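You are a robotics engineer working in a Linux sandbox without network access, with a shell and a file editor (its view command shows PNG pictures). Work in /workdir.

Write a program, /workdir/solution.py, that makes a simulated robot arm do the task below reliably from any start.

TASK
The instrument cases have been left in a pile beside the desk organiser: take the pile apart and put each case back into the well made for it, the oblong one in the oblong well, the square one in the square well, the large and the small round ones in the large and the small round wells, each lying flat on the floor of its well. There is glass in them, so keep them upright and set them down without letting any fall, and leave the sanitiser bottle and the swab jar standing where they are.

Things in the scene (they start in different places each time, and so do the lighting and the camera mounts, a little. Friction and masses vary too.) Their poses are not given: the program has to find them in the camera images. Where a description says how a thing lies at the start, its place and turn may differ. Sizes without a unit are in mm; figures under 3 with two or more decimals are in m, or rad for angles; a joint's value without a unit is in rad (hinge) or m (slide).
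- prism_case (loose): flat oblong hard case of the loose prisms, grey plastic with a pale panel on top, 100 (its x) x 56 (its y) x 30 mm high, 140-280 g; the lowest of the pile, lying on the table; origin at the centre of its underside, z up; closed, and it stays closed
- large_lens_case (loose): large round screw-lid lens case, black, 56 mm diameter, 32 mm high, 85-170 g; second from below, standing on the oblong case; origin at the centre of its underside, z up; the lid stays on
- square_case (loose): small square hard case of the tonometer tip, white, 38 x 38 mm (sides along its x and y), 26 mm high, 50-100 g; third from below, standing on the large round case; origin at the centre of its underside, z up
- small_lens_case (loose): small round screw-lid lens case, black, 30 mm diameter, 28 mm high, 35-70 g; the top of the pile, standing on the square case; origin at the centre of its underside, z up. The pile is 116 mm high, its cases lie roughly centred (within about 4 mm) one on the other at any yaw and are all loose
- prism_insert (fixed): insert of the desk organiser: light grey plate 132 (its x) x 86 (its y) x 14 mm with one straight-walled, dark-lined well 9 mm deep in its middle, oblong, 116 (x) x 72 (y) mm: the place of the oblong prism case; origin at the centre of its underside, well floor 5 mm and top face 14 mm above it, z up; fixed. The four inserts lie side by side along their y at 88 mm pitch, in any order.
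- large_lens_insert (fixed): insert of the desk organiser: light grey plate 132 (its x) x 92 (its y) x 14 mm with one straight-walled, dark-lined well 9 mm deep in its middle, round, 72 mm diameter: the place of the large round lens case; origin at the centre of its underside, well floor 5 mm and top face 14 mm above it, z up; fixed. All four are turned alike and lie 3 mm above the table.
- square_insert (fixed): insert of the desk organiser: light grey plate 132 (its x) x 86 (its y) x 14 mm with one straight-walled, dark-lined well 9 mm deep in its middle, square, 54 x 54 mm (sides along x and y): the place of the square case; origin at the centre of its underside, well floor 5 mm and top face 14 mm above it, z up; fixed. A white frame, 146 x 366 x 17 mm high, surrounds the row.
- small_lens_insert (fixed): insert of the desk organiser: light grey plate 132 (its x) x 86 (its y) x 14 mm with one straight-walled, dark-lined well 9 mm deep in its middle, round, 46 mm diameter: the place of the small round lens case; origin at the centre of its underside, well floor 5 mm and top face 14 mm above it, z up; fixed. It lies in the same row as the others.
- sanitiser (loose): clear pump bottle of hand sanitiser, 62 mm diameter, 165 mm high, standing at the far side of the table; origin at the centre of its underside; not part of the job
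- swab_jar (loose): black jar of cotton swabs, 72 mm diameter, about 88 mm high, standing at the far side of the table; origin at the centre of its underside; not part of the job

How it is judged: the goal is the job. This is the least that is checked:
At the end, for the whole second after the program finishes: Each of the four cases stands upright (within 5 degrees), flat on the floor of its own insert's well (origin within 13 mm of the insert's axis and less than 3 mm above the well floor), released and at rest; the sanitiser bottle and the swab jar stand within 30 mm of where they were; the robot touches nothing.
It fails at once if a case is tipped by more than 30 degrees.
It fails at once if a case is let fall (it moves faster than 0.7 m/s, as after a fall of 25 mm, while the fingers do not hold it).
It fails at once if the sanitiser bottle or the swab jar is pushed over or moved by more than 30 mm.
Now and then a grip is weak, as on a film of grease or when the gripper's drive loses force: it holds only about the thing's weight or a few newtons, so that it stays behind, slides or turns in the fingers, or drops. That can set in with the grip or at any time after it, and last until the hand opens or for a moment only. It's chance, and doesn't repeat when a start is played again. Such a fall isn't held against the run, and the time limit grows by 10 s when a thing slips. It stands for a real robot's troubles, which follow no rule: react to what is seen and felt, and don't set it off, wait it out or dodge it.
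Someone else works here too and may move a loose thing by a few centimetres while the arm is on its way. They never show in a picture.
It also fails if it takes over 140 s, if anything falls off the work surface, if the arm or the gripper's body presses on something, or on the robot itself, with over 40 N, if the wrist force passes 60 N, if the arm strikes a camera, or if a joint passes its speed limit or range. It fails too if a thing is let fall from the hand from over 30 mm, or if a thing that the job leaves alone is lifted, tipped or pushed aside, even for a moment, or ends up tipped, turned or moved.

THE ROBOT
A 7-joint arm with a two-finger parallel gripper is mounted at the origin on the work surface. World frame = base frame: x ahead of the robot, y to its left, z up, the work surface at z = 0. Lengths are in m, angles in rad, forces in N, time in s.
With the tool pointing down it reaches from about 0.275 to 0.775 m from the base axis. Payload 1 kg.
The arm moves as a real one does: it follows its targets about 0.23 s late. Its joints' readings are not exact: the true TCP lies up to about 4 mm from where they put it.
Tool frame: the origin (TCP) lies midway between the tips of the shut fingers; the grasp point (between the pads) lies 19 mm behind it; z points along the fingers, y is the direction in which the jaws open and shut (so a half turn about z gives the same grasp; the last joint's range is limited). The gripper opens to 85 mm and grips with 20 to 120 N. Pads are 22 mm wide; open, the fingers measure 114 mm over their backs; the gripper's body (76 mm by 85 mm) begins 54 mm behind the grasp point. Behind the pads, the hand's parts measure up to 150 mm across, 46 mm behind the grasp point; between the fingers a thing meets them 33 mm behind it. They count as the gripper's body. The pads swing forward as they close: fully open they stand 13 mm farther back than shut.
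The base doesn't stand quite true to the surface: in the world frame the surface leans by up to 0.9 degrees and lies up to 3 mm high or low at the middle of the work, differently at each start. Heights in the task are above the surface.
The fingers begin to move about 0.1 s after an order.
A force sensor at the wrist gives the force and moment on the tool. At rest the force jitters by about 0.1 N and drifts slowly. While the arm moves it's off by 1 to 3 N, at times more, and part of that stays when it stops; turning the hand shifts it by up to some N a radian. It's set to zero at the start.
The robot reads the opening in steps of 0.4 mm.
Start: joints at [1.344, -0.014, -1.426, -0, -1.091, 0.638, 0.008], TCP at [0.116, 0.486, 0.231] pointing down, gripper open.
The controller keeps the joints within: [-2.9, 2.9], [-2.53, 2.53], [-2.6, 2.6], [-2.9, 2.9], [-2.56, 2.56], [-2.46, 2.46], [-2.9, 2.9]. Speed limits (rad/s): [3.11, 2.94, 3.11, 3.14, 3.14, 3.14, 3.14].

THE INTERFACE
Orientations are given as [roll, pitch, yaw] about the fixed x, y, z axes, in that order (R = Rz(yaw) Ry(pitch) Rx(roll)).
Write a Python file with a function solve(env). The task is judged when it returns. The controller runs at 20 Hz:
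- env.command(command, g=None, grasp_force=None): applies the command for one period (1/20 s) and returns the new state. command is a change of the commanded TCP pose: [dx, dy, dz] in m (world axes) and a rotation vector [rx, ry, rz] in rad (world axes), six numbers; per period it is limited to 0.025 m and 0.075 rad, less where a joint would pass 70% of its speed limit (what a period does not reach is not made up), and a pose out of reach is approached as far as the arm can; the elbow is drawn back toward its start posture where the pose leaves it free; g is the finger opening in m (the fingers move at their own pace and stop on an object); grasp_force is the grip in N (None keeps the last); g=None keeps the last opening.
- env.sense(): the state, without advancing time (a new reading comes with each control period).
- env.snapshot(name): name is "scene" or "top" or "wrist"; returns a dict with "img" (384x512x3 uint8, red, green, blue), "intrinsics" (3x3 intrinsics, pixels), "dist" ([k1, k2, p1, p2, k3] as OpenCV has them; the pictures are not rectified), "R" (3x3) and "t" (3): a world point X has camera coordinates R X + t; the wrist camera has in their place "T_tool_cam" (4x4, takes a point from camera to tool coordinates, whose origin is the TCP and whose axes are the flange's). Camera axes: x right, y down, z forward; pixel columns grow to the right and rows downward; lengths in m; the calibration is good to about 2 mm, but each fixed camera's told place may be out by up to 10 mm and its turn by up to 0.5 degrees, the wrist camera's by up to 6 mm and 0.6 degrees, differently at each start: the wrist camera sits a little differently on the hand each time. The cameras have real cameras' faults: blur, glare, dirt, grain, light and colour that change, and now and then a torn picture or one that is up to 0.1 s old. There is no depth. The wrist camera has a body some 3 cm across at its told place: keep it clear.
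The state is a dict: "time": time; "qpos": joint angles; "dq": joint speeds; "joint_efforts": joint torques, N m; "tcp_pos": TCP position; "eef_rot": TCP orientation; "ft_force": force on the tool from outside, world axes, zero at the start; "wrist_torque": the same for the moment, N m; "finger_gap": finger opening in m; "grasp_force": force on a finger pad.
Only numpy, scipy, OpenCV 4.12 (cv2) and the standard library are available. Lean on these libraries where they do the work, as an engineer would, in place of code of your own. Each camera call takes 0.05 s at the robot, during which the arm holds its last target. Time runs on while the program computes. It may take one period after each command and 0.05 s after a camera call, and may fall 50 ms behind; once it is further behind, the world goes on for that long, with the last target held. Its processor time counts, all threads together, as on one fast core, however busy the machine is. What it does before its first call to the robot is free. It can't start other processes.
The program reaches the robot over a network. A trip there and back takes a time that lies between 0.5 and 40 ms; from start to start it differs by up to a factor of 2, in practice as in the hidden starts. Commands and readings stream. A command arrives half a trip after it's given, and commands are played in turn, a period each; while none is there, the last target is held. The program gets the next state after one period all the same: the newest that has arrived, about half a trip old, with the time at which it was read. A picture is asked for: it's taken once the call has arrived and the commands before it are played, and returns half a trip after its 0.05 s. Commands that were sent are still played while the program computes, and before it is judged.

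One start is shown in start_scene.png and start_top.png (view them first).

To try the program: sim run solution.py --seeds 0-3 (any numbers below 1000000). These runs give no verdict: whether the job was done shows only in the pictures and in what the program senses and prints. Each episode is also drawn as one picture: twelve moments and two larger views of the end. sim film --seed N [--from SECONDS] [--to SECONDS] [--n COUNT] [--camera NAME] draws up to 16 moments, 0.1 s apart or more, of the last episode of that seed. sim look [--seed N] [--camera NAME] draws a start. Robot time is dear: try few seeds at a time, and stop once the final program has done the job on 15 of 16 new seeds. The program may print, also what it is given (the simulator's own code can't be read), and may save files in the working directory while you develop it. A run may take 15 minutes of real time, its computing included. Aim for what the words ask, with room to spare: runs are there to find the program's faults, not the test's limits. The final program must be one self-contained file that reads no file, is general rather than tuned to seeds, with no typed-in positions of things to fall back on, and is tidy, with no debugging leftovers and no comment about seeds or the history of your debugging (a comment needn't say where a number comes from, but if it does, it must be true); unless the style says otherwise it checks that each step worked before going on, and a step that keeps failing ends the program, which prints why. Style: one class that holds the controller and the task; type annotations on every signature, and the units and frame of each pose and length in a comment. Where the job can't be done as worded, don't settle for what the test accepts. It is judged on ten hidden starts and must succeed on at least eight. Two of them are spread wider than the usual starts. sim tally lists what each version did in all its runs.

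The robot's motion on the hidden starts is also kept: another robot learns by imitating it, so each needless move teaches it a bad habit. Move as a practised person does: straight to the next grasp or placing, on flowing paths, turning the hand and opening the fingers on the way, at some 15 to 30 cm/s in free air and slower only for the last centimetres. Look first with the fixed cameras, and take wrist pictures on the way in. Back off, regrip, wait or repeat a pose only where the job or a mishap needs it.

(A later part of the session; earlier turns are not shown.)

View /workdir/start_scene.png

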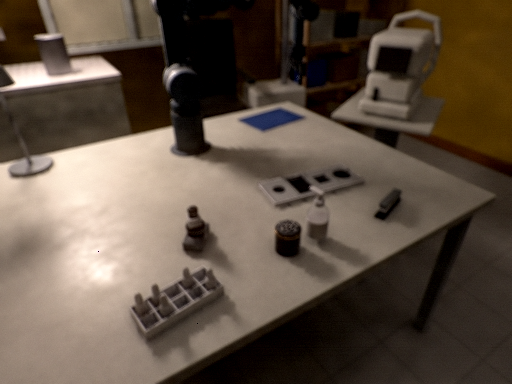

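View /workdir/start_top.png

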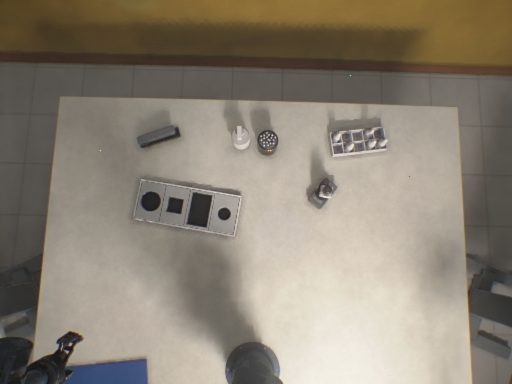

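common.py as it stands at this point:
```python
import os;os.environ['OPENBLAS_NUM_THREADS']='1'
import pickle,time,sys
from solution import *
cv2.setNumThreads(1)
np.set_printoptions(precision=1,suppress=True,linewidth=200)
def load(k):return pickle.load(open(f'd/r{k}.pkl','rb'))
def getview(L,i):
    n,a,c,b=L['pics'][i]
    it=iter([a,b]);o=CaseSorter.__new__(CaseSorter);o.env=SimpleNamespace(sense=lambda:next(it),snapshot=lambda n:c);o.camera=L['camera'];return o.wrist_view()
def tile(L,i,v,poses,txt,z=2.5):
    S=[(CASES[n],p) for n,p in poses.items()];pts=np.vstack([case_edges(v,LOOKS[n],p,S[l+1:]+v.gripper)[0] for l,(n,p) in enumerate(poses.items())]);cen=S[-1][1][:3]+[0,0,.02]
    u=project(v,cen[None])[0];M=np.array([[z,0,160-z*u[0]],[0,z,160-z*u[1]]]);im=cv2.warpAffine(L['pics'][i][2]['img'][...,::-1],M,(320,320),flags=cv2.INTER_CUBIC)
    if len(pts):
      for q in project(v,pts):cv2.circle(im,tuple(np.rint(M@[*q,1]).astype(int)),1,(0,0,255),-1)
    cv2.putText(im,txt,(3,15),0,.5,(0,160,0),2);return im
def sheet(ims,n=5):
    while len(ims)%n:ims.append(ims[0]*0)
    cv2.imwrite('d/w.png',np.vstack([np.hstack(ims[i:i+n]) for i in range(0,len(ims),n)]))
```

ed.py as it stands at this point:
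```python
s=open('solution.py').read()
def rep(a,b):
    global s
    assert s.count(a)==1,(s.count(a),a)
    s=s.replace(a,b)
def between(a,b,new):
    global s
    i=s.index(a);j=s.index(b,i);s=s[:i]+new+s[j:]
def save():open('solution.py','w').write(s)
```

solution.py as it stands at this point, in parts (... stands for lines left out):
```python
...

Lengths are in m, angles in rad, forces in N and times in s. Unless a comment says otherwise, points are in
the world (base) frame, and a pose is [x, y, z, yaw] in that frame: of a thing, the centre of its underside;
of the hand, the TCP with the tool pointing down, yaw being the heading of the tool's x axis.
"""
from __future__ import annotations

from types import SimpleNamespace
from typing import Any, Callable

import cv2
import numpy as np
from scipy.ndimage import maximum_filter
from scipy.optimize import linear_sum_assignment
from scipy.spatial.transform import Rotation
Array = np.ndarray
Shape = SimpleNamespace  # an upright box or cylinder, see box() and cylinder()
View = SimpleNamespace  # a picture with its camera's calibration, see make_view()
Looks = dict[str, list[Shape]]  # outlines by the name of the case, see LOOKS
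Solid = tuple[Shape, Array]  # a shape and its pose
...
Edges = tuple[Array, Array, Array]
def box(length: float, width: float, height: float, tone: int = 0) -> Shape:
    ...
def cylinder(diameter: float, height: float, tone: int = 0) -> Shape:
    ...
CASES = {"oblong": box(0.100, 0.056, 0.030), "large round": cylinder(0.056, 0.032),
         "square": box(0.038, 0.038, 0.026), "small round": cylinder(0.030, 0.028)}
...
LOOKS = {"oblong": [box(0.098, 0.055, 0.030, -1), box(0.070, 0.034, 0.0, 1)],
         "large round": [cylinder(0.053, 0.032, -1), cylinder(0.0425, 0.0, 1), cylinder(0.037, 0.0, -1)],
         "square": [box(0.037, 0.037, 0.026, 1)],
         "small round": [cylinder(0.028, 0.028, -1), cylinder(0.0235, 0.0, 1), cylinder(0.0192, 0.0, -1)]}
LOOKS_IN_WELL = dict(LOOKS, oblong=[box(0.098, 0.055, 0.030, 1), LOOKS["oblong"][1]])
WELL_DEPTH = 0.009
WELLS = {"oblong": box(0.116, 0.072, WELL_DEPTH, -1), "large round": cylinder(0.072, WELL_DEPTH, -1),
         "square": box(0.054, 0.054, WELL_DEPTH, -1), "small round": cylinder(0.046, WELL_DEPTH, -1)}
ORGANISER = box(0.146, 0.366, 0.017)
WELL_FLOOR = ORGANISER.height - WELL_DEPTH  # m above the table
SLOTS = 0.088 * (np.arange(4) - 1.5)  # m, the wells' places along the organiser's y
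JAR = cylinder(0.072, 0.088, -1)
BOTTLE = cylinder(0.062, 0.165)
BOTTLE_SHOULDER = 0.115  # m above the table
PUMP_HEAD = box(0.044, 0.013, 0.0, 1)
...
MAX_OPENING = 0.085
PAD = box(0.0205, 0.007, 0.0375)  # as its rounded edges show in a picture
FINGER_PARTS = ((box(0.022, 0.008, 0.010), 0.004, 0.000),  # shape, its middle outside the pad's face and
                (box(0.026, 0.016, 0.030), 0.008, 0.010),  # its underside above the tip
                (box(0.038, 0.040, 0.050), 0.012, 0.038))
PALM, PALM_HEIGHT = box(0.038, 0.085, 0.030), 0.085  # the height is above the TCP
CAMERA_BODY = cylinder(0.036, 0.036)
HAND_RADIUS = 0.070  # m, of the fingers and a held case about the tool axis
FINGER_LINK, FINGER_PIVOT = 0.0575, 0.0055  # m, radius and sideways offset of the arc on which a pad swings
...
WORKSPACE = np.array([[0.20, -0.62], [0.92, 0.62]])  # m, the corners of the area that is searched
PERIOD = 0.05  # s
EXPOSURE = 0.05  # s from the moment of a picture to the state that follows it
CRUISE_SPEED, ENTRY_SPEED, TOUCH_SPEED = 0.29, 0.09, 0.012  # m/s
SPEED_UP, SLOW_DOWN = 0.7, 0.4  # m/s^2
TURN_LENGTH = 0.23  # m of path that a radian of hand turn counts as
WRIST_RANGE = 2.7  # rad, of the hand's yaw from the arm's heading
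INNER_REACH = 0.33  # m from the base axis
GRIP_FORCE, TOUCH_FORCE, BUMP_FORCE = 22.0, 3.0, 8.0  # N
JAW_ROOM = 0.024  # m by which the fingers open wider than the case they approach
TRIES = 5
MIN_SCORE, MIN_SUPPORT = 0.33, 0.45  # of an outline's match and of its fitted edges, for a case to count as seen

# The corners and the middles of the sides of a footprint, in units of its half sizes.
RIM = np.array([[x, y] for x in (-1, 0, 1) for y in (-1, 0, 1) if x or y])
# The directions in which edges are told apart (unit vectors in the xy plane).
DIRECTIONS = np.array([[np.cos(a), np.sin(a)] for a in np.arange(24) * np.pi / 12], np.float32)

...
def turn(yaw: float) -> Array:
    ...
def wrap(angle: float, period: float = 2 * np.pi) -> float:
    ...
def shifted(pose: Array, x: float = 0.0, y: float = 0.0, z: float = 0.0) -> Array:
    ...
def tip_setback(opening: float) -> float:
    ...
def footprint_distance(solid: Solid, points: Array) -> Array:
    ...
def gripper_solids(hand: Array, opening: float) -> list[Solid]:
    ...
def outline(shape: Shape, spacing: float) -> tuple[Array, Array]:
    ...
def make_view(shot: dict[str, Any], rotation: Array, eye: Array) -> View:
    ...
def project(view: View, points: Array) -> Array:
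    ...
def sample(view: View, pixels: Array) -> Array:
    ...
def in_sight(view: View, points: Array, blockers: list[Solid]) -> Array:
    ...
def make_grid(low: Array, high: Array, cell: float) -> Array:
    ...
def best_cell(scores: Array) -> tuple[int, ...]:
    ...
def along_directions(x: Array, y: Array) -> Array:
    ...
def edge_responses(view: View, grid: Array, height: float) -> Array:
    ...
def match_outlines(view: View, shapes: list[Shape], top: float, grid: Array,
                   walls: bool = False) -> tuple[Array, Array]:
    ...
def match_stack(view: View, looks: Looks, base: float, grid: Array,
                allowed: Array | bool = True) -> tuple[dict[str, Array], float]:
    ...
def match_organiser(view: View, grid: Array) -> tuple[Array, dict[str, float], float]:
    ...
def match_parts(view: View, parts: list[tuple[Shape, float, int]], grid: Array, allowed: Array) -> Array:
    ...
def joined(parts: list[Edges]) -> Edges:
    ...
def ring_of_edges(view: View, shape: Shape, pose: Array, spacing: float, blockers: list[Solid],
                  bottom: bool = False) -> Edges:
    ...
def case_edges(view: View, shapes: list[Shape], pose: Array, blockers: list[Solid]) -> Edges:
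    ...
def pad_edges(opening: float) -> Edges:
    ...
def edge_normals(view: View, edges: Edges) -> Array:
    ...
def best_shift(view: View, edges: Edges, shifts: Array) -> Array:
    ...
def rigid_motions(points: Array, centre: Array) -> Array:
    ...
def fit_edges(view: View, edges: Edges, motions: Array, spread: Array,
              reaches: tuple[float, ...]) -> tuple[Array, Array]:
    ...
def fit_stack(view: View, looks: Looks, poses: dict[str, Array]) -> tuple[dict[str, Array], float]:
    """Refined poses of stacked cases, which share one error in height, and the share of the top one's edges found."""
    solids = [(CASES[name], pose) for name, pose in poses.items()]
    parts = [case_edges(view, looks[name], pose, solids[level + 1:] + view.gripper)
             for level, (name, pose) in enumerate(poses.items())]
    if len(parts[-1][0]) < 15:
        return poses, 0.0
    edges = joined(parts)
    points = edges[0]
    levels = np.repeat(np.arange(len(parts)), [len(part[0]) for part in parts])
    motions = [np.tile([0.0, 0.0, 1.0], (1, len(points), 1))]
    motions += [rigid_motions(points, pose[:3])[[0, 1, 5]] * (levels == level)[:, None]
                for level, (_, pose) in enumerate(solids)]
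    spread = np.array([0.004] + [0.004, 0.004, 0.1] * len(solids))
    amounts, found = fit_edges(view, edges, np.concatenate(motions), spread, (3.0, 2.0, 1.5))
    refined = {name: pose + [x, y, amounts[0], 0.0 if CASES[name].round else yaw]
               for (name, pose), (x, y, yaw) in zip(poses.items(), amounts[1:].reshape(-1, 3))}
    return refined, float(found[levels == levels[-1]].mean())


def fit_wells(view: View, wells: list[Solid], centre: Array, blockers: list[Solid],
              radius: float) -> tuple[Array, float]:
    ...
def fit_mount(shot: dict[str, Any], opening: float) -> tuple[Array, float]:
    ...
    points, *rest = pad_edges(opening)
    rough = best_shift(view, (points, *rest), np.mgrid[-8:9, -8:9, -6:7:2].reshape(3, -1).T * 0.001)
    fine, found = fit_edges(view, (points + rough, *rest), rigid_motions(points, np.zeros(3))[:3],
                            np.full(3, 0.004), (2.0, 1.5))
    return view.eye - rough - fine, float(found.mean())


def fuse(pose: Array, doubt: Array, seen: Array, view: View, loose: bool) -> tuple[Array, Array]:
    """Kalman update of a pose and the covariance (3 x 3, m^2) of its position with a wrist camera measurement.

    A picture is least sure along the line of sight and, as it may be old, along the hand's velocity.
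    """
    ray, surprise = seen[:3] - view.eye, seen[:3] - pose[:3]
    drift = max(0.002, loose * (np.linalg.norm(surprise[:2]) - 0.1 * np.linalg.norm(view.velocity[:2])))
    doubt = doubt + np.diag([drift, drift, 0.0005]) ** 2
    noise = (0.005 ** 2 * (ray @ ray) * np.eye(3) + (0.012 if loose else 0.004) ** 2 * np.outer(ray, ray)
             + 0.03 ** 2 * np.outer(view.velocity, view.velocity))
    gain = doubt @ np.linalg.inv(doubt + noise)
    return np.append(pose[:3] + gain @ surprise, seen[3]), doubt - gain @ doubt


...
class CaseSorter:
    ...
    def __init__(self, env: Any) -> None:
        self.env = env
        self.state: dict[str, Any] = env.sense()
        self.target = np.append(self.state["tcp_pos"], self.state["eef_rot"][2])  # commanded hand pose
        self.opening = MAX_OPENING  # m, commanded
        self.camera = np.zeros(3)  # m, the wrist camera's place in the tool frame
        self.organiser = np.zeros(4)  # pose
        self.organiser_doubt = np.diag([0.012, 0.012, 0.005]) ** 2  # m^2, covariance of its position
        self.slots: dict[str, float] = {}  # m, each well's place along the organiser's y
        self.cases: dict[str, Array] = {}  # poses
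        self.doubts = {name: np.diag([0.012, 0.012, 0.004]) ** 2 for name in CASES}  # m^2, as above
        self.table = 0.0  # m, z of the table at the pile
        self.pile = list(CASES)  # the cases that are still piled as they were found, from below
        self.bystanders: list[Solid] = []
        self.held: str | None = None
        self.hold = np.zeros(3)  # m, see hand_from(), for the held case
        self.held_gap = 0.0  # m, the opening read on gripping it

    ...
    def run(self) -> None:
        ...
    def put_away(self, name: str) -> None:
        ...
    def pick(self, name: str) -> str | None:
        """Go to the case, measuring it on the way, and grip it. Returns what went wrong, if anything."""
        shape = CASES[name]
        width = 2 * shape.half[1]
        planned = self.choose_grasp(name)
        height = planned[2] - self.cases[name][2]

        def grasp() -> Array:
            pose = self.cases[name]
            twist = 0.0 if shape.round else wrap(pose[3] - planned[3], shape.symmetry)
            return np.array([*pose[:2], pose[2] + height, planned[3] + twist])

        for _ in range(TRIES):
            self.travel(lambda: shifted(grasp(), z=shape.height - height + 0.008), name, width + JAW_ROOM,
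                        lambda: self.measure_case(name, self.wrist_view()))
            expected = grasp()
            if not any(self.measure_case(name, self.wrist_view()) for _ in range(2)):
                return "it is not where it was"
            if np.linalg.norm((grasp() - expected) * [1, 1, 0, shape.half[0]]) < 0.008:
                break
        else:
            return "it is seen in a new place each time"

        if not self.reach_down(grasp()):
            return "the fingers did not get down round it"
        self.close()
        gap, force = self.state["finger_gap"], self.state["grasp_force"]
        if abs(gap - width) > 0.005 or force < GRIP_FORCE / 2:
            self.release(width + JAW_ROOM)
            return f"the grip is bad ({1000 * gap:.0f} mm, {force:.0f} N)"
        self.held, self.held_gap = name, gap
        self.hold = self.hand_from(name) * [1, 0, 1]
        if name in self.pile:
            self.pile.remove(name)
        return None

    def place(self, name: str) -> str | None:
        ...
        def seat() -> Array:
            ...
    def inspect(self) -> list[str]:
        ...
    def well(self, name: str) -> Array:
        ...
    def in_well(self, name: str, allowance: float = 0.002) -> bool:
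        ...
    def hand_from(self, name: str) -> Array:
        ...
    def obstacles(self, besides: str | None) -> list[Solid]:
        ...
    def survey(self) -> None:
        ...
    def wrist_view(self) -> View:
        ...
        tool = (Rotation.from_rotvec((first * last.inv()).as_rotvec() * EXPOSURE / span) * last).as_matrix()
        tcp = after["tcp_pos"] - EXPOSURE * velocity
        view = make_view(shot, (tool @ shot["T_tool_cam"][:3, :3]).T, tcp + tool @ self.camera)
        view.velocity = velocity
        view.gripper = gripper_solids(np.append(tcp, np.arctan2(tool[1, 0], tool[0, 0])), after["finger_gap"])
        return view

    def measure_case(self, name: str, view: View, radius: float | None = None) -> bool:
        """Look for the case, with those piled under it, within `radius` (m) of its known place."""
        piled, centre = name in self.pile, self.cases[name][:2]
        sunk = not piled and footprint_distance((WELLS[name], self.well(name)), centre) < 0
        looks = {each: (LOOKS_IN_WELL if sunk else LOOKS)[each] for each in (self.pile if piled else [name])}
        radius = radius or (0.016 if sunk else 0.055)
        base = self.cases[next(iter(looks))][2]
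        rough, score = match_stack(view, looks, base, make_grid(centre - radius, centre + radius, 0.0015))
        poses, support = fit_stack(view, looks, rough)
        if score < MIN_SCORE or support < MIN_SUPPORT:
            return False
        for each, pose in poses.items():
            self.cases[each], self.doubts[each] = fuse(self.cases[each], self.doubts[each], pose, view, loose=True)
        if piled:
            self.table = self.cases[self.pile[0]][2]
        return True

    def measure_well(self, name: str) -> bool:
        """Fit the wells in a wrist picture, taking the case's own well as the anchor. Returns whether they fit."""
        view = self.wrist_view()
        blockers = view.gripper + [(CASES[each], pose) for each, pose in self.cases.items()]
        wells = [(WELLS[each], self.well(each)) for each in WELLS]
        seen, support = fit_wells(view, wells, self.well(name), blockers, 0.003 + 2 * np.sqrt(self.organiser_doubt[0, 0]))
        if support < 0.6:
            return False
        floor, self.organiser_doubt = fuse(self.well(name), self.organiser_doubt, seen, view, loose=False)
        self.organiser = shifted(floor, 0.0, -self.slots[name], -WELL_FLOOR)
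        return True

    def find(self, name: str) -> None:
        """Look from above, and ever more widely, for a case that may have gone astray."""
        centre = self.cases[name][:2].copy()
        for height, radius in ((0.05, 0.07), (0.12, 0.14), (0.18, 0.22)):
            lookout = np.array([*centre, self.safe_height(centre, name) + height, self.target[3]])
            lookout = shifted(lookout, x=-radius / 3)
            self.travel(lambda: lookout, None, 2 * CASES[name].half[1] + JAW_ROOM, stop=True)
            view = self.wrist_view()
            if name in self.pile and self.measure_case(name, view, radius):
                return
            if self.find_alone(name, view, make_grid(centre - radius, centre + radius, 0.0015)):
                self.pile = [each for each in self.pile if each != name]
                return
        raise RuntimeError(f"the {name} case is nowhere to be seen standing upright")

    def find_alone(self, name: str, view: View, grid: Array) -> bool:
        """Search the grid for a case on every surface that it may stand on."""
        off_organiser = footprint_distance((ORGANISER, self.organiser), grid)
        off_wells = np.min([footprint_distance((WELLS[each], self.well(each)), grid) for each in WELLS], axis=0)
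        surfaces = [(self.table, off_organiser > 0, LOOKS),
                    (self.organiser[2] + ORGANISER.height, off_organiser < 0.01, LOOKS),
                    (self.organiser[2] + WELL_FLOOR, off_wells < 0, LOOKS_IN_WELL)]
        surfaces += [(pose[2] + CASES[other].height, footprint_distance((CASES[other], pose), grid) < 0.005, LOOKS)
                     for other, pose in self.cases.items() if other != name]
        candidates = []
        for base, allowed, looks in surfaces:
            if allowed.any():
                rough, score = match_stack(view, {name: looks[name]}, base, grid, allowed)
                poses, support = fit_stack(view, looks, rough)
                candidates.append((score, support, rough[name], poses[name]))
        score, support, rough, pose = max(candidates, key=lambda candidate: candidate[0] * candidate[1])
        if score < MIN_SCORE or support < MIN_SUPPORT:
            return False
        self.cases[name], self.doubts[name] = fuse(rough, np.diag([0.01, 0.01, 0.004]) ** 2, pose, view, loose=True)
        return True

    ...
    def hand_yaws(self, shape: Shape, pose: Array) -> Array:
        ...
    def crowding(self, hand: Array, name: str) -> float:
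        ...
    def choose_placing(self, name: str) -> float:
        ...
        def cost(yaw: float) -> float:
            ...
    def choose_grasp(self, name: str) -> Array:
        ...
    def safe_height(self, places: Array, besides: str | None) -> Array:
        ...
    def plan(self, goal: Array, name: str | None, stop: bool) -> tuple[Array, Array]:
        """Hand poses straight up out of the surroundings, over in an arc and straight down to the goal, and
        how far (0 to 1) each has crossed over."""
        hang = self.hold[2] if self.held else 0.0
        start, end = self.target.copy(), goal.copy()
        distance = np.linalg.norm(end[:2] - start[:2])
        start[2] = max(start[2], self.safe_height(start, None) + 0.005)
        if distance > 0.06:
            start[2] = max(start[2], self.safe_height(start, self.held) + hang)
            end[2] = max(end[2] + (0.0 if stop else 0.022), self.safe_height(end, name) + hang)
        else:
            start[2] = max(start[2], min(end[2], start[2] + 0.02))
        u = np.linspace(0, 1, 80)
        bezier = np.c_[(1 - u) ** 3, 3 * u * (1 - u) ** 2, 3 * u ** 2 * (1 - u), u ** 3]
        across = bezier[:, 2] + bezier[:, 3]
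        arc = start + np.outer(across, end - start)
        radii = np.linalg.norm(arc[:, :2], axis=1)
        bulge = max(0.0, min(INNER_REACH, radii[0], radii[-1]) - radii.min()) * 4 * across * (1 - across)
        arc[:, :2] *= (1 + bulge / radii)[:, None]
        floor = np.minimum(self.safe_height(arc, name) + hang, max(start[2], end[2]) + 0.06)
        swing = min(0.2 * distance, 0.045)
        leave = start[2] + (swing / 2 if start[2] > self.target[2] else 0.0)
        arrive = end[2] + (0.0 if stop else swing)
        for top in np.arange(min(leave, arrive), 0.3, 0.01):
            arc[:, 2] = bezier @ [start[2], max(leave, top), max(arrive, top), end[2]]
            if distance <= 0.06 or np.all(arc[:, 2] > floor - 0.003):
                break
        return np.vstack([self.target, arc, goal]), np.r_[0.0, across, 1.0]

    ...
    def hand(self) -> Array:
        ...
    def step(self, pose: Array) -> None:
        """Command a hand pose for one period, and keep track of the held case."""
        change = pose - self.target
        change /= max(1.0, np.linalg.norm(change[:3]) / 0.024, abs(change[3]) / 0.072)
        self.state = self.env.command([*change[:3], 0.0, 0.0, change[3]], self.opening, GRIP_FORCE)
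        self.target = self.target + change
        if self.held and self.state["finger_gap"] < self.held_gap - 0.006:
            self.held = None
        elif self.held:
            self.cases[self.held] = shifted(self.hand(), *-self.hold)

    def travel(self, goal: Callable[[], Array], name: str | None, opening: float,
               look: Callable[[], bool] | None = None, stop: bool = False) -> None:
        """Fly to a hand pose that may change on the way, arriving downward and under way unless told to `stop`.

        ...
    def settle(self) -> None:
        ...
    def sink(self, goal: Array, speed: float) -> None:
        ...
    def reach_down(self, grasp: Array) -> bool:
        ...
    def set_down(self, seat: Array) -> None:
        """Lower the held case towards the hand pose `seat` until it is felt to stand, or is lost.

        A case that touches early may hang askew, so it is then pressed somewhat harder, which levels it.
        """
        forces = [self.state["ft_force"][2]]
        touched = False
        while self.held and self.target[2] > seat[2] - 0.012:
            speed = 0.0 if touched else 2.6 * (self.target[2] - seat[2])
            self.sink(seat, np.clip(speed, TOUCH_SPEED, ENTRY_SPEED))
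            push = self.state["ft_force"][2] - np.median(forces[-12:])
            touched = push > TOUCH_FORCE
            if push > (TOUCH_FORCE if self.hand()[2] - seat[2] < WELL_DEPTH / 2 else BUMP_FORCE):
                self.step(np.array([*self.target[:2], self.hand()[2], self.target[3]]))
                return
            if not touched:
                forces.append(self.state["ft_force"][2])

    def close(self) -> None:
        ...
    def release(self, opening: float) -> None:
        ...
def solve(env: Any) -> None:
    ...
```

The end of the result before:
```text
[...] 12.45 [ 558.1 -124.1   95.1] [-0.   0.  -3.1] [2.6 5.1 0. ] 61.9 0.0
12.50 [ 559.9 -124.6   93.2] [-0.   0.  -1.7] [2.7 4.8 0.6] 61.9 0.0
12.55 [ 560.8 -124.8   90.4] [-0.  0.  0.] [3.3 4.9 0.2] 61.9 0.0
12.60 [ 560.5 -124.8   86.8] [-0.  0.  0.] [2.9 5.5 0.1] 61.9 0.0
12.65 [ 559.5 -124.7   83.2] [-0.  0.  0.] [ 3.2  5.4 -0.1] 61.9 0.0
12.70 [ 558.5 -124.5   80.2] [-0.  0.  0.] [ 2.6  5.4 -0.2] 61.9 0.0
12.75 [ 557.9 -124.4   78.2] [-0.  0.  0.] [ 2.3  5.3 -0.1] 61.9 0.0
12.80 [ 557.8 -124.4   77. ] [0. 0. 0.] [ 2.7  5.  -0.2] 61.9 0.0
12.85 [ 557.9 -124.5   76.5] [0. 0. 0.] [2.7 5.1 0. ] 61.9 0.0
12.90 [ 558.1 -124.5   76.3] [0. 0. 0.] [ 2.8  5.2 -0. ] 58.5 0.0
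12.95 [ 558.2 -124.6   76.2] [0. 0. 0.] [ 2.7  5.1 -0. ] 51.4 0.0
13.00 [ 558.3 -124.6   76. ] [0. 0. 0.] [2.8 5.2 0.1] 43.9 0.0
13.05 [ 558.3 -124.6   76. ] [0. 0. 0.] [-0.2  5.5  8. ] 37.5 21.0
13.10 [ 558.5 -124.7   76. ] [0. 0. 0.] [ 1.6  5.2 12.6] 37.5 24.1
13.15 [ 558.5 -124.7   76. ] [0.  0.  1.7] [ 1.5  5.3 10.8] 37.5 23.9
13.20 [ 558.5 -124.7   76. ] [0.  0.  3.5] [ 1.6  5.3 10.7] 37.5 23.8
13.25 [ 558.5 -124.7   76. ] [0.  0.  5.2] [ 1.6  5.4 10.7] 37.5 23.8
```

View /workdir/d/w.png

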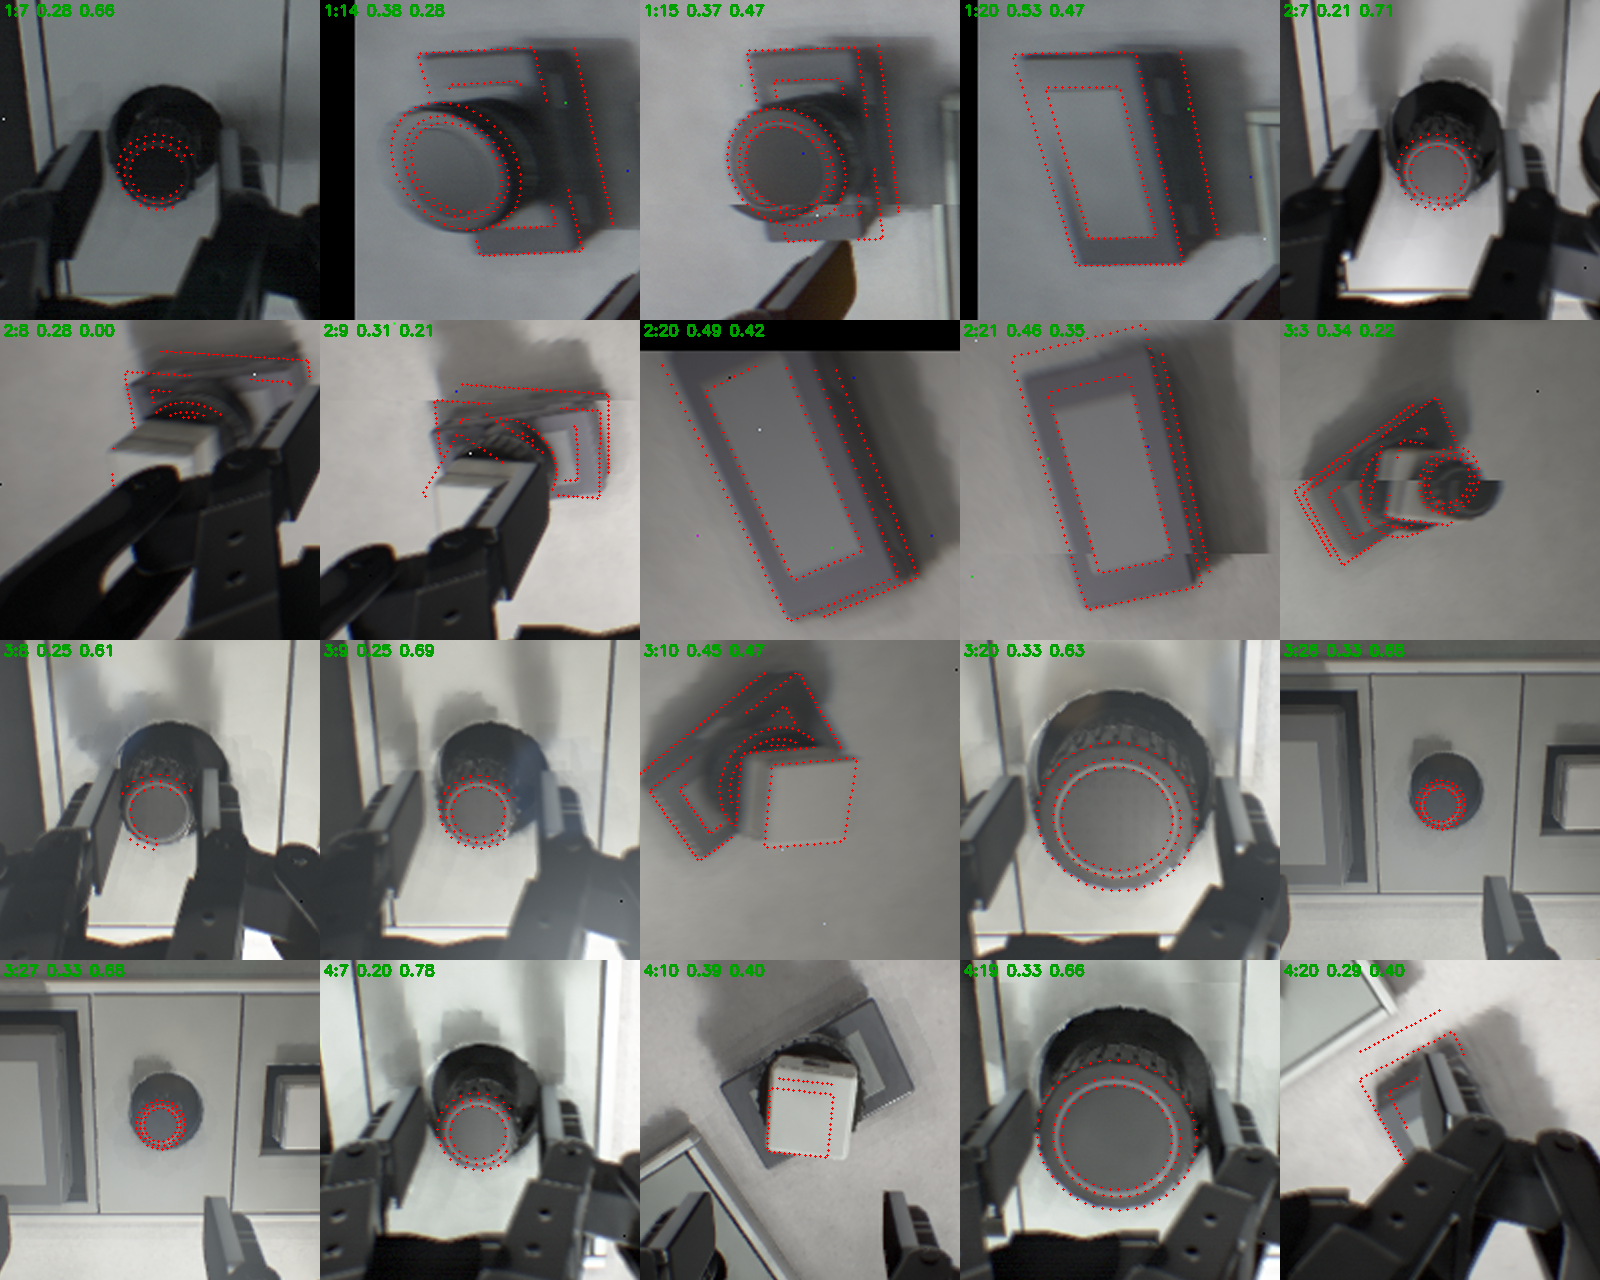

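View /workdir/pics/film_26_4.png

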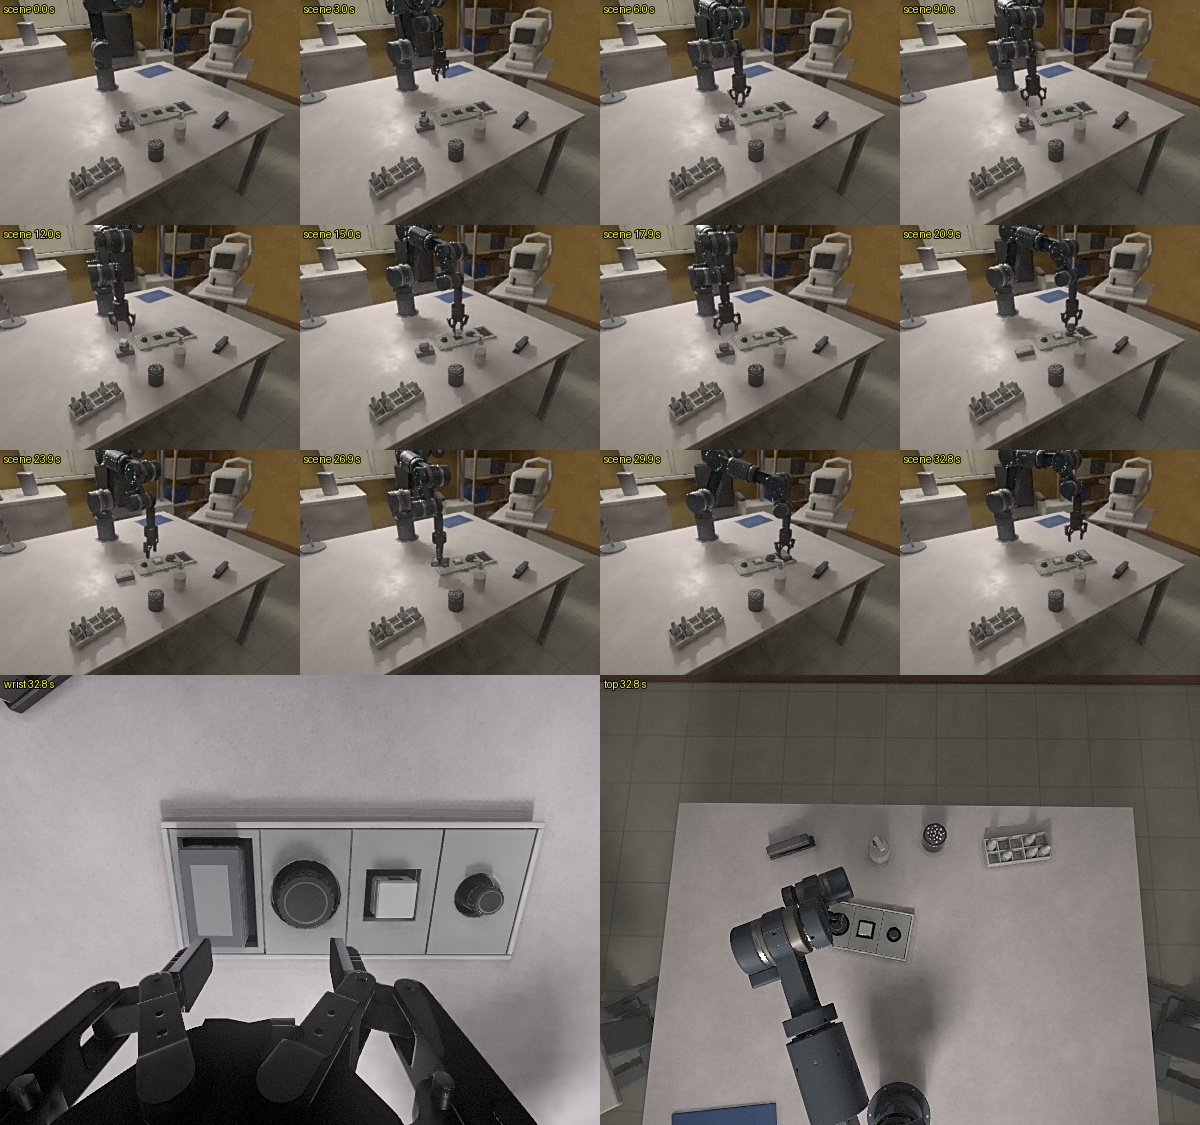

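```bash
cd /workdir; sed -i "s|k=len(.*|k=_os.environ.get('X','')+'%05d'%(int(_tm.time()*100)%100000)+'_%d'%(_os.getpid()%100)|" devtail.py
cat > t7.py <<'E'
from common import *
import collections
R=collections.defaultdict(list)
for k in sys.argv[1:]:
  L=load(k);well={}
  for name,i,args,r in L['calls']:
    if name=='fit_wells' and i>2: wl=args[0];wi=i
    if name!='fit_stack':continue
    v=getview(L,i);P=r[0];names=list(P);top=names[-1];cen=P[top][:2];base=P[names[0]][2]
    sunk=args[0][top] is LOOKS_IN_WELL[top] if 0 else (i>5 and len(names)==1 and min(np.linalg.norm(w[1][:2]-cen) for w in wl)<.015)
    if np.linalg.norm(v.velocity)>.2:continue
    def run(looks,base,cen,rad,cell):
        Q,s=match_stack(v,looks,base,make_grid(cen-rad,cen+rad,cell));Q,q=fit_stack(v,looks,Q);return round(s,2),round(q,2)
    if sunk:
        for c in(.001,.0015):R['pos sunk',top,c].append(run({top:LOOKS_IN_WELL[top]},base,cen,.016,c))
    else:
        R['pos pile',top].append(run({n:LOOKS[n] for n in names},base,cen,.03,.0015))
        R['pos alone',top].append(run({top:LOOKS[top]},P[top][2],cen,.05,.0015))
        for n in CASES:
            if n not in names:R['neg alone',n].append(max(run({n:LOOKS[n]},b,cen,.07,.0015) for b in (base,P[top][2]+CASES[top].height)))
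        al=list(CASES)
        if len(names)<4:R['neg pile',al[len(names)]].append(run({n:LOOKS[n] for n in al[:len(names)+1]},base,cen,.05,.0015))
  for name,i,args,r in L['calls']:
    if name=='fit_wells' and i>2:
      v=getview(L,i)
      if np.linalg.norm(v.velocity)>.2:continue
      for n,(s,p) in zip(WELLS,args[0]):
        if min(np.linalg.norm(b[1][:2]-p[:2]) for b in args[2])>.05:
            R['neg sunk',n].append(run({n:LOOKS_IN_WELL[n]},p[2],p[:2],.016,.001))
for k in sorted(R,key=str):
    a=np.array(R[k]);print(k,len(a),'score',np.percentile(a[:,0]*100,[0,50,100]),'supp',np.percentile(a[:,1]*100,[0,50,100]),'prod',np.percentile(a.prod(1)*100,[0,20,50,100]))
E
python3 t7.py 1 2 3 4; grep -hE "fit_stack|measure_case True [a-z ]*\[[^r]*$" d/r2.txt d/r3.txt | cut -c1-100
```

```text
('neg alone', 'large round') 10 score [19. 23. 27.] supp [ 0. 23. 42.] prod [ 0.   2.5  5.5 11.3]
('neg alone', 'oblong') 4 score [27. 30. 42.] supp [20.  40.5 65. ] prod [ 5.4  9.  12.1 27.3]
('neg alone', 'small round') 18 score [21. 23. 26.] supp [ 0.  24.5 40. ] prod [ 0.   3.1  5.4 10.4]
('neg alone', 'square') 10 score [32.  41.5 55. ] supp [12. 40. 60.] prod [ 4.3  6.2 16.6 33. ]
('neg pile', 'large round') 10 score [25.  32.5 41. ] supp [ 0. 16. 40.] prod [ 0.   4.6  5.7 15.2]
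('neg pile', 'small round') 4 score [33.  36.5 38. ] supp [12.  14.5 16. ] prod [4.4 4.9 5.3 5.4]
('neg pile', 'square') 4 score [44.  45.5 49. ] supp [13. 16. 22.] prod [ 5.7  6.3  7.3 10.8]
('neg sunk', 'large round') 7 score [12. 20. 28.] supp [ 0. 15. 27.] prod [0.  1.9 2.8 7.6]
('neg sunk', 'oblong') 12 score [22.  24.5 38. ] supp [ 14.   43.5 100. ] prod [ 3.1  6.4 12.8 26.1]
('neg sunk', 'square') 4 score [25. 28. 40.] supp [19.  24.5 43. ] prod [ 5.1  5.7  6.6 17.2]
('pos alone', 'large round') 4 score [58.  61.5 65. ] supp [86. 87. 92.] prod [49.9 52.2 54.8 57. ]
('pos alone', 'oblong') 6 score [29.  50.5 67. ] supp [40.  61.5 80. ] prod [11.6 27.1 30.3 52.9]
('pos alone', 'small round') 4 score [37.  40.5 45. ] supp [71. 77. 81.] prod [27.  27.9 30.8 36.5]
('pos alone', 'square') 8 score [36.  56.5 60. ] supp [40.  77.5 92. ] prod [14.4 31.6 44.  52.4]
('pos pile', 'large round') 4 score [56.  59.5 63. ] supp [86.  86.5 91. ] prod [48.7 49.9 51.2 57.3]
('pos pile', 'oblong') 6 score [27. 51. 69.] supp [38. 62. 79.] prod [10.3 28.6 30.4 54.5]
('pos pile', 'small round') 4 score [39. 43. 45.] supp [73. 76. 84.] prod [28.5 29.8 32.7 37.8]
('pos pile', 'square') 8 score [38.  45.5 62. ] supp [40.  72.5 83. ] prod [15.2 27.2 32.3 49.8]
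('pos sunk', 'large round', 0.001) 8 score [47.  53.5 67. ] supp [55.  68.5 85. ] prod [27.5 30.5 35.7 57. ]
('pos sunk', 'large round', 0.0015) 8 score [32. 38. 56.] supp [58.  68.5 84. ] prod [18.6 20.7 25.4 47. ]
('pos sunk', 'oblong', 0.001) 8 score [45.  52.5 78. ] supp [69. 74. 89.] prod [31.5 36.  37.7 60.8]
('pos sunk', 'oblong', 0.0015) 8 score [40. 50. 62.] supp [67.  73.5 88. ] prod [28.  30.6 35.1 54.6]
('pos sunk', 'small round', 0.001) 10 score [26. 43. 54.] supp [56.  68.5 80. ] prod [17.9 21.6 27.3 37.8]
('pos sunk', 'small round', 0.0015) 10 score [21. 30. 38.] supp [60. 68. 75.] prod [14.5 15.5 19.1 27.7]
('pos sunk', 'square', 0.001) 8 score [41. 71. 78.] supp [ 73.  91. 100.] prod [33.2 47.2 64.7 78. ]
('pos sunk', 'square', 0.0015) 8 score [43. 67. 80.] supp [65.  90.5 98. ] prod [28.  42.9 60.2 77.6]
      fit_stack pic 3 [454.9 262.3  85.5   0. ] q=0.66 12ms
2.33-2.33 measure_case True small round [455.2 262.2  86.3   0. ]
      fit_stack pic 4 [456.9 260.9  84.9   0. ] q=0.74 8ms
2.99-2.99 measure_case True small round [456.6 261.   85.7   0. ]
      fit_stack pic 7 [ 519.5 -262.8   -1.2    0. ] q=0.71 7ms
      fit_stack pic 8 [ 457.7  258.5   60.1 1099.6] q=0.00 8ms
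      fit_stack pic 9 [473.6 259.4  61.  578.4] q=0.21 8ms
      fit_stack pic 10 [ 457.8  260.5   58.5 1105.8] q=0.63 8ms
10.34-10.34 measure_case True square [ 458.   261.    58.9 1105.8]
      fit_stack pic 13 [514.6 -87.9  -0.1  40.7] q=0.83 4ms
      fit_stack pic 14 [456.6 263.2  24.4   0. ] q=0.57 12ms
15.76-15.76 measure_case True large round [457.2 262.8  26.5   0. ]
      fit_stack pic 15 [457.4 263.   25.5   0. ] q=0.86 7ms
16.43-16.43 measure_case True large round [457.4 262.6  26.3   0. ]
      fit_stack pic 19 [ 523.7 -351.4   -0.     0. ] q=0.55 4ms
      fit_stack pic 20 [ 455.8  262.    -6.6 1399.1] q=0.42 8ms
      fit_stack pic 21 [ 457.7  268.5   -5.  1374.4] q=0.35 4ms
      fit_stack pic 22 [ 457.9  268.    -5.2 1358.8] q=0.64 8ms
24.89-24.89 measure_case True oblong [ 458.1  264.9   -4.  1358.8]
      fit_stack pic 25 [ 514.8 -176.     0.6   36.3] q=0.69 4ms
      fit_stack pic 26 [ 520.  -263.2    0.2    0. ] q=0.70 4ms
      fit_stack pic 26 [514.7 -85.7  -1.8  54.6] q=0.88 4ms
      fit_stack pic 26 [ 522.3 -352.6   -1.5    0. ] q=0.78 4ms
      fit_stack pic 26 [ 514.5 -175.3    0.5   31.8] q=0.78 4ms
      fit_stack pic 3 [ 630.9 -203.3   87.7    0. ] q=0.22 16ms
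      fit_stack pic 4 [ 626.  -206.9   86.8    0. ] q=0.68 12ms
3.92-3.92 measure_case True small round [ 626.4 -207.    87.3    0. ]
      fit_stack pic 5 [ 626.8 -207.7   84.8    0. ] q=0.73 8ms
4.40-4.40 measure_case True small round [ 626.7 -207.1   86.7    0. ]
      fit_stack pic 8 [551.1 285.2  11.4   0. ] q=0.61 8ms
      fit_stack pic 9 [548.1 286.5   5.5   0. ] q=0.69 4ms
      fit_stack pic 10 [ 625.1 -207.7   57.5   56.3] q=0.47 12ms
10.97-10.97 measure_case True square [ 625.8 -206.4   59.6   56.3]
      fit_stack pic 11 [ 625.6 -205.3   57.9   33.1] q=0.67 8ms
11.65-11.65 measure_case True square [ 625.9 -205.2   59.3   33.1]
      fit_stack pic 14 [ 535.7  195.5    5.3 1397.6] q=0.79 0ms
      fit_stack pic 15 [ 624.6 -207.8   25.3    0. ] q=0.57 8ms
17.67-17.67 measure_case True large round [ 625.5 -207.2   26.7    0. ]
      fit_stack pic 16 [ 625.9 -206.6   25.4    0. ] q=0.86 8ms
18.35-18.35 measure_case True large round [ 626.  -206.4   26.5    0. ]
      fit_stack pic 20 [522.3 107.8   7.2   0. ] q=0.63 4ms
      fit_stack pic 21 [ 625.7 -210.6   -4.5 2258. ] q=0.61 4ms
24.36-24.36 measure_case True oblong [ 625.5 -207.7   -3.6 2258. ]
      fit_stack pic 22 [ 626.9 -208.2   -4.1 2251.7] q=0.86 4ms
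25.04-25.04 measure_case True oblong [ 626.6 -207.9   -3.6 2251.7]
      fit_stack pic 25 [ 564.5  369.5   10.  2958.4] q=0.67 8ms
      fit_stack pic 26 [549.1 285.1   7.7   0. ] q=0.68 4ms
      fit_stack pic 26 [ 535.5  193.9    5.3 1406.9] q=0.97 4ms
      fit_stack pic 26 [519.5 105.2   6.4   0. ] q=0.81 4ms
      fit_stack pic 26 [ 564.8  369.3    8.8 2961.6] q=0.70 4ms
      fit_stack pic 27 [549.1 284.7   8.1   0. ] q=0.68 8ms
```

```bash
cd /workdir; python3 - <<'E'
from ed import *
between('    ray, surprise =','    gain =','''    ray, surprise = seen[:3] - view.eye, seen[:3] - pose[:3]
    may_be_old = surprise @ view.velocity > 0
    drift = max(0.002, np.linalg.norm(surprise[:2]) - may_be_old * 0.1 * np.linalg.norm(view.velocity[:2]))
    doubt = doubt + np.diag([drift, drift, 0.0008]) ** 2
    noise = (0.005 ** 2 * (ray @ ray) * np.eye(3) + 0.008 ** 2 * np.outer(ray, ray)
             + (0.04 if may_be_old else 0.015) ** 2 * np.outer(view.velocity, view.velocity))
''')
rep("view: View, loose: bool)","view: View)")
rep("A picture is least sure along the line of sight and, as it may be old, along the hand's velocity.","A picture is least sure along the line of sight. An old one shows things displaced along the hand's\n    velocity; a surprise that this does not explain is taken to be real.")
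rep("self.doubts[each], pose, view, loose=True)","self.doubts[each], pose, view)")
rep("seen, view, loose=False)","seen, view)")
rep("** 2, pose, view, loose=True)","** 2, pose, view)")
between("MIN_SCORE, MIN_SUPPORT =","\n\n",'''# Least product of an outline's score and the share of its edges found for a case to count as seen: where it is
# expected, and when it is searched for alone and other things may resemble it.
MIN_MERIT = 0.17
MIN_MERIT_ALONE = {"oblong": 0.27, "large round": 0.2, "square": 0.3, "small round": 0.17}''')
rep('''        radius = radius or (0.016 if sunk else 0.055)
''','''        radius, cell = (0.016, 0.001) if sunk else (radius, 0.0015)
''')
rep("radius: float | None = None) -> bool","radius: float = 0.055) -> bool")
rep("centre + radius, 0.0015))\n        poses","centre + radius, cell))\n        poses")
rep('''        if score < MIN_SCORE or support < MIN_SUPPORT:
            return False
        for each''','''        if score * support < MIN_MERIT:
            return False
        for each''')
between("                candidates.append((score, support","            return False",'''                candidates.append((score * support, rough[name], poses[name]))
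        merit, rough, pose = max(candidates, key=lambda candidate: candidate[0])
        if merit < MIN_MERIT_ALONE[name]:
''')
rep("    if len(parts[-1][0]) < 15:\n","    if len(parts[-1][0]) < 0.45 * sum(len(outline(shape, 0.003)[0]) for shape in looks[list(poses)[-1]]):\n")
rep("        height = planned[2] - self.cases[name][2]\n","        height = planned[2] - self.cases[name][2]\n        self.doubts[name] = self.doubts[name] + np.diag([0.005, 0.005, 0.001]) ** 2\n")
between("        start[2] = max(start[2], self.safe_height(start, None)","        u = np.lin",'''        near = distance < 0.06
        start[2] = max(start[2], self.safe_height(start, None) + 0.005, self.safe_height(start, self.held) + hang)
        end[2] = max(end[2] + (0.0 if stop or near else 0.022), self.safe_height(end, name) + hang)
''')
rep("if distance <= 0.06 or np.all","if near or np.all")
rep('''        self.target = self.target + change
''','''        self.target = self.target + change
        self.recent.append(self.target)
        if len(self.recent) == self.recent.maxlen:
            # What the arm cannot reach in a period is not made up: on an axis at rest, the reading is the target.
            spans, miss = np.ptp(self.recent, axis=0), self.hand() - self.target
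            lost = (spans < 0.001) & (np.abs(miss) > [0.0025, 0.0025, 0.003, 0.02])
            if spans.max() < 0.012 and lost.any():
                self.target = self.target + lost * miss
                self.recent.clear()
''')
rep("        self.opening = MAX_OPENING  # m","        self.recent: deque[Array] = deque(maxlen=10)  # the last commanded hand poses\n        self.opening = MAX_OPENING  # m")
rep("from types import","from collections import deque\nfrom types import")
between("        forces = [self.state","            push =",'''        forces = [self.state["ft_force"][2]]
        touched = False
        for _ in range(100):
            if not self.held or self.hand()[2] < seat[2] - 0.010:
                return
            speed = 0.0 if touched else 2.6 * (self.target[2] - seat[2])
            self.sink(seat, np.clip(speed, TOUCH_SPEED, ENTRY_SPEED))
''')
save()
E
cat > go.sh <<'E'
cat solution.py devtail.py $2 > dev.py; sim run dev.py --seeds $1 | grep -v drawn
E
cat > x1.py <<'E'

# experiment: aim the square case 11 mm off (rim contact), then test the reach limit
_place=CaseSorter.place
def _p(self,name):
    if name=='square' and not hasattr(self,'_x'):
        self._x=1;self.hold[0]+=.012
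    return _place(self,name)
CaseSorter.place=_p
def _run(self):
    self.survey()
    for n in ('small round','square'):self.put_away(n)
    for r,z in((.74,.25),(.78,.25),(.78,.12),(.6,.2)):
        g=np.array([r*np.cos(.9),r*np.sin(.9),z,.9]);self.travel(lambda:g,None,.06,stop=True)
        for _ in range(3):self.step(self.target)
        print(r,z,(self.hand()-g)*1e3,(self.target-g)*1e3,self.state['eef_rot']*1e3,self.state['qpos'])
CaseSorter.run=_run
E
sh go.sh 5 x1.py
```

```text
seed 5: ran (26.12 s, 0.38 s of it while the program computed)
  peaks (forces smoothed over 0.04 s; joint_speed as a share of its limit): {'wrist_N': 27.7, 'joint_speed': 0.3}
  printed:
    0.74 0.25 [ 0.1 -0.6  1.1 -1.1] [0. 0. 0. 0.] [-3141.5     0.    898.9] [ 0.9  0.8 -0.5  0.  -0.7  1.2  0. ]
    0.78 0.25 [-0.8 -0.6 -0.   0.1] [0. 0. 0. 0.] [-3141.5     1.    900.1] [ 0.9  1.  -0.3  0.  -0.5  1.4  0. ]
    0.78 0.12 [0.2 0.6 2.2 0.1] [0. 0. 0. 0.] [-3141.5    -1.7   900.1] [ 0.9  0.9 -0.6  0.  -0.5  1.1  0. ]
    0.6 0.2 [ 0.7  1.  -0.3  0.5] [0. 0. 0. 0.] [-3141.5     0.8   900.5] [ 0.9  0.3 -1.2  0.  -0.9  0.8  0. ]
    log 60766_48
1 run
```

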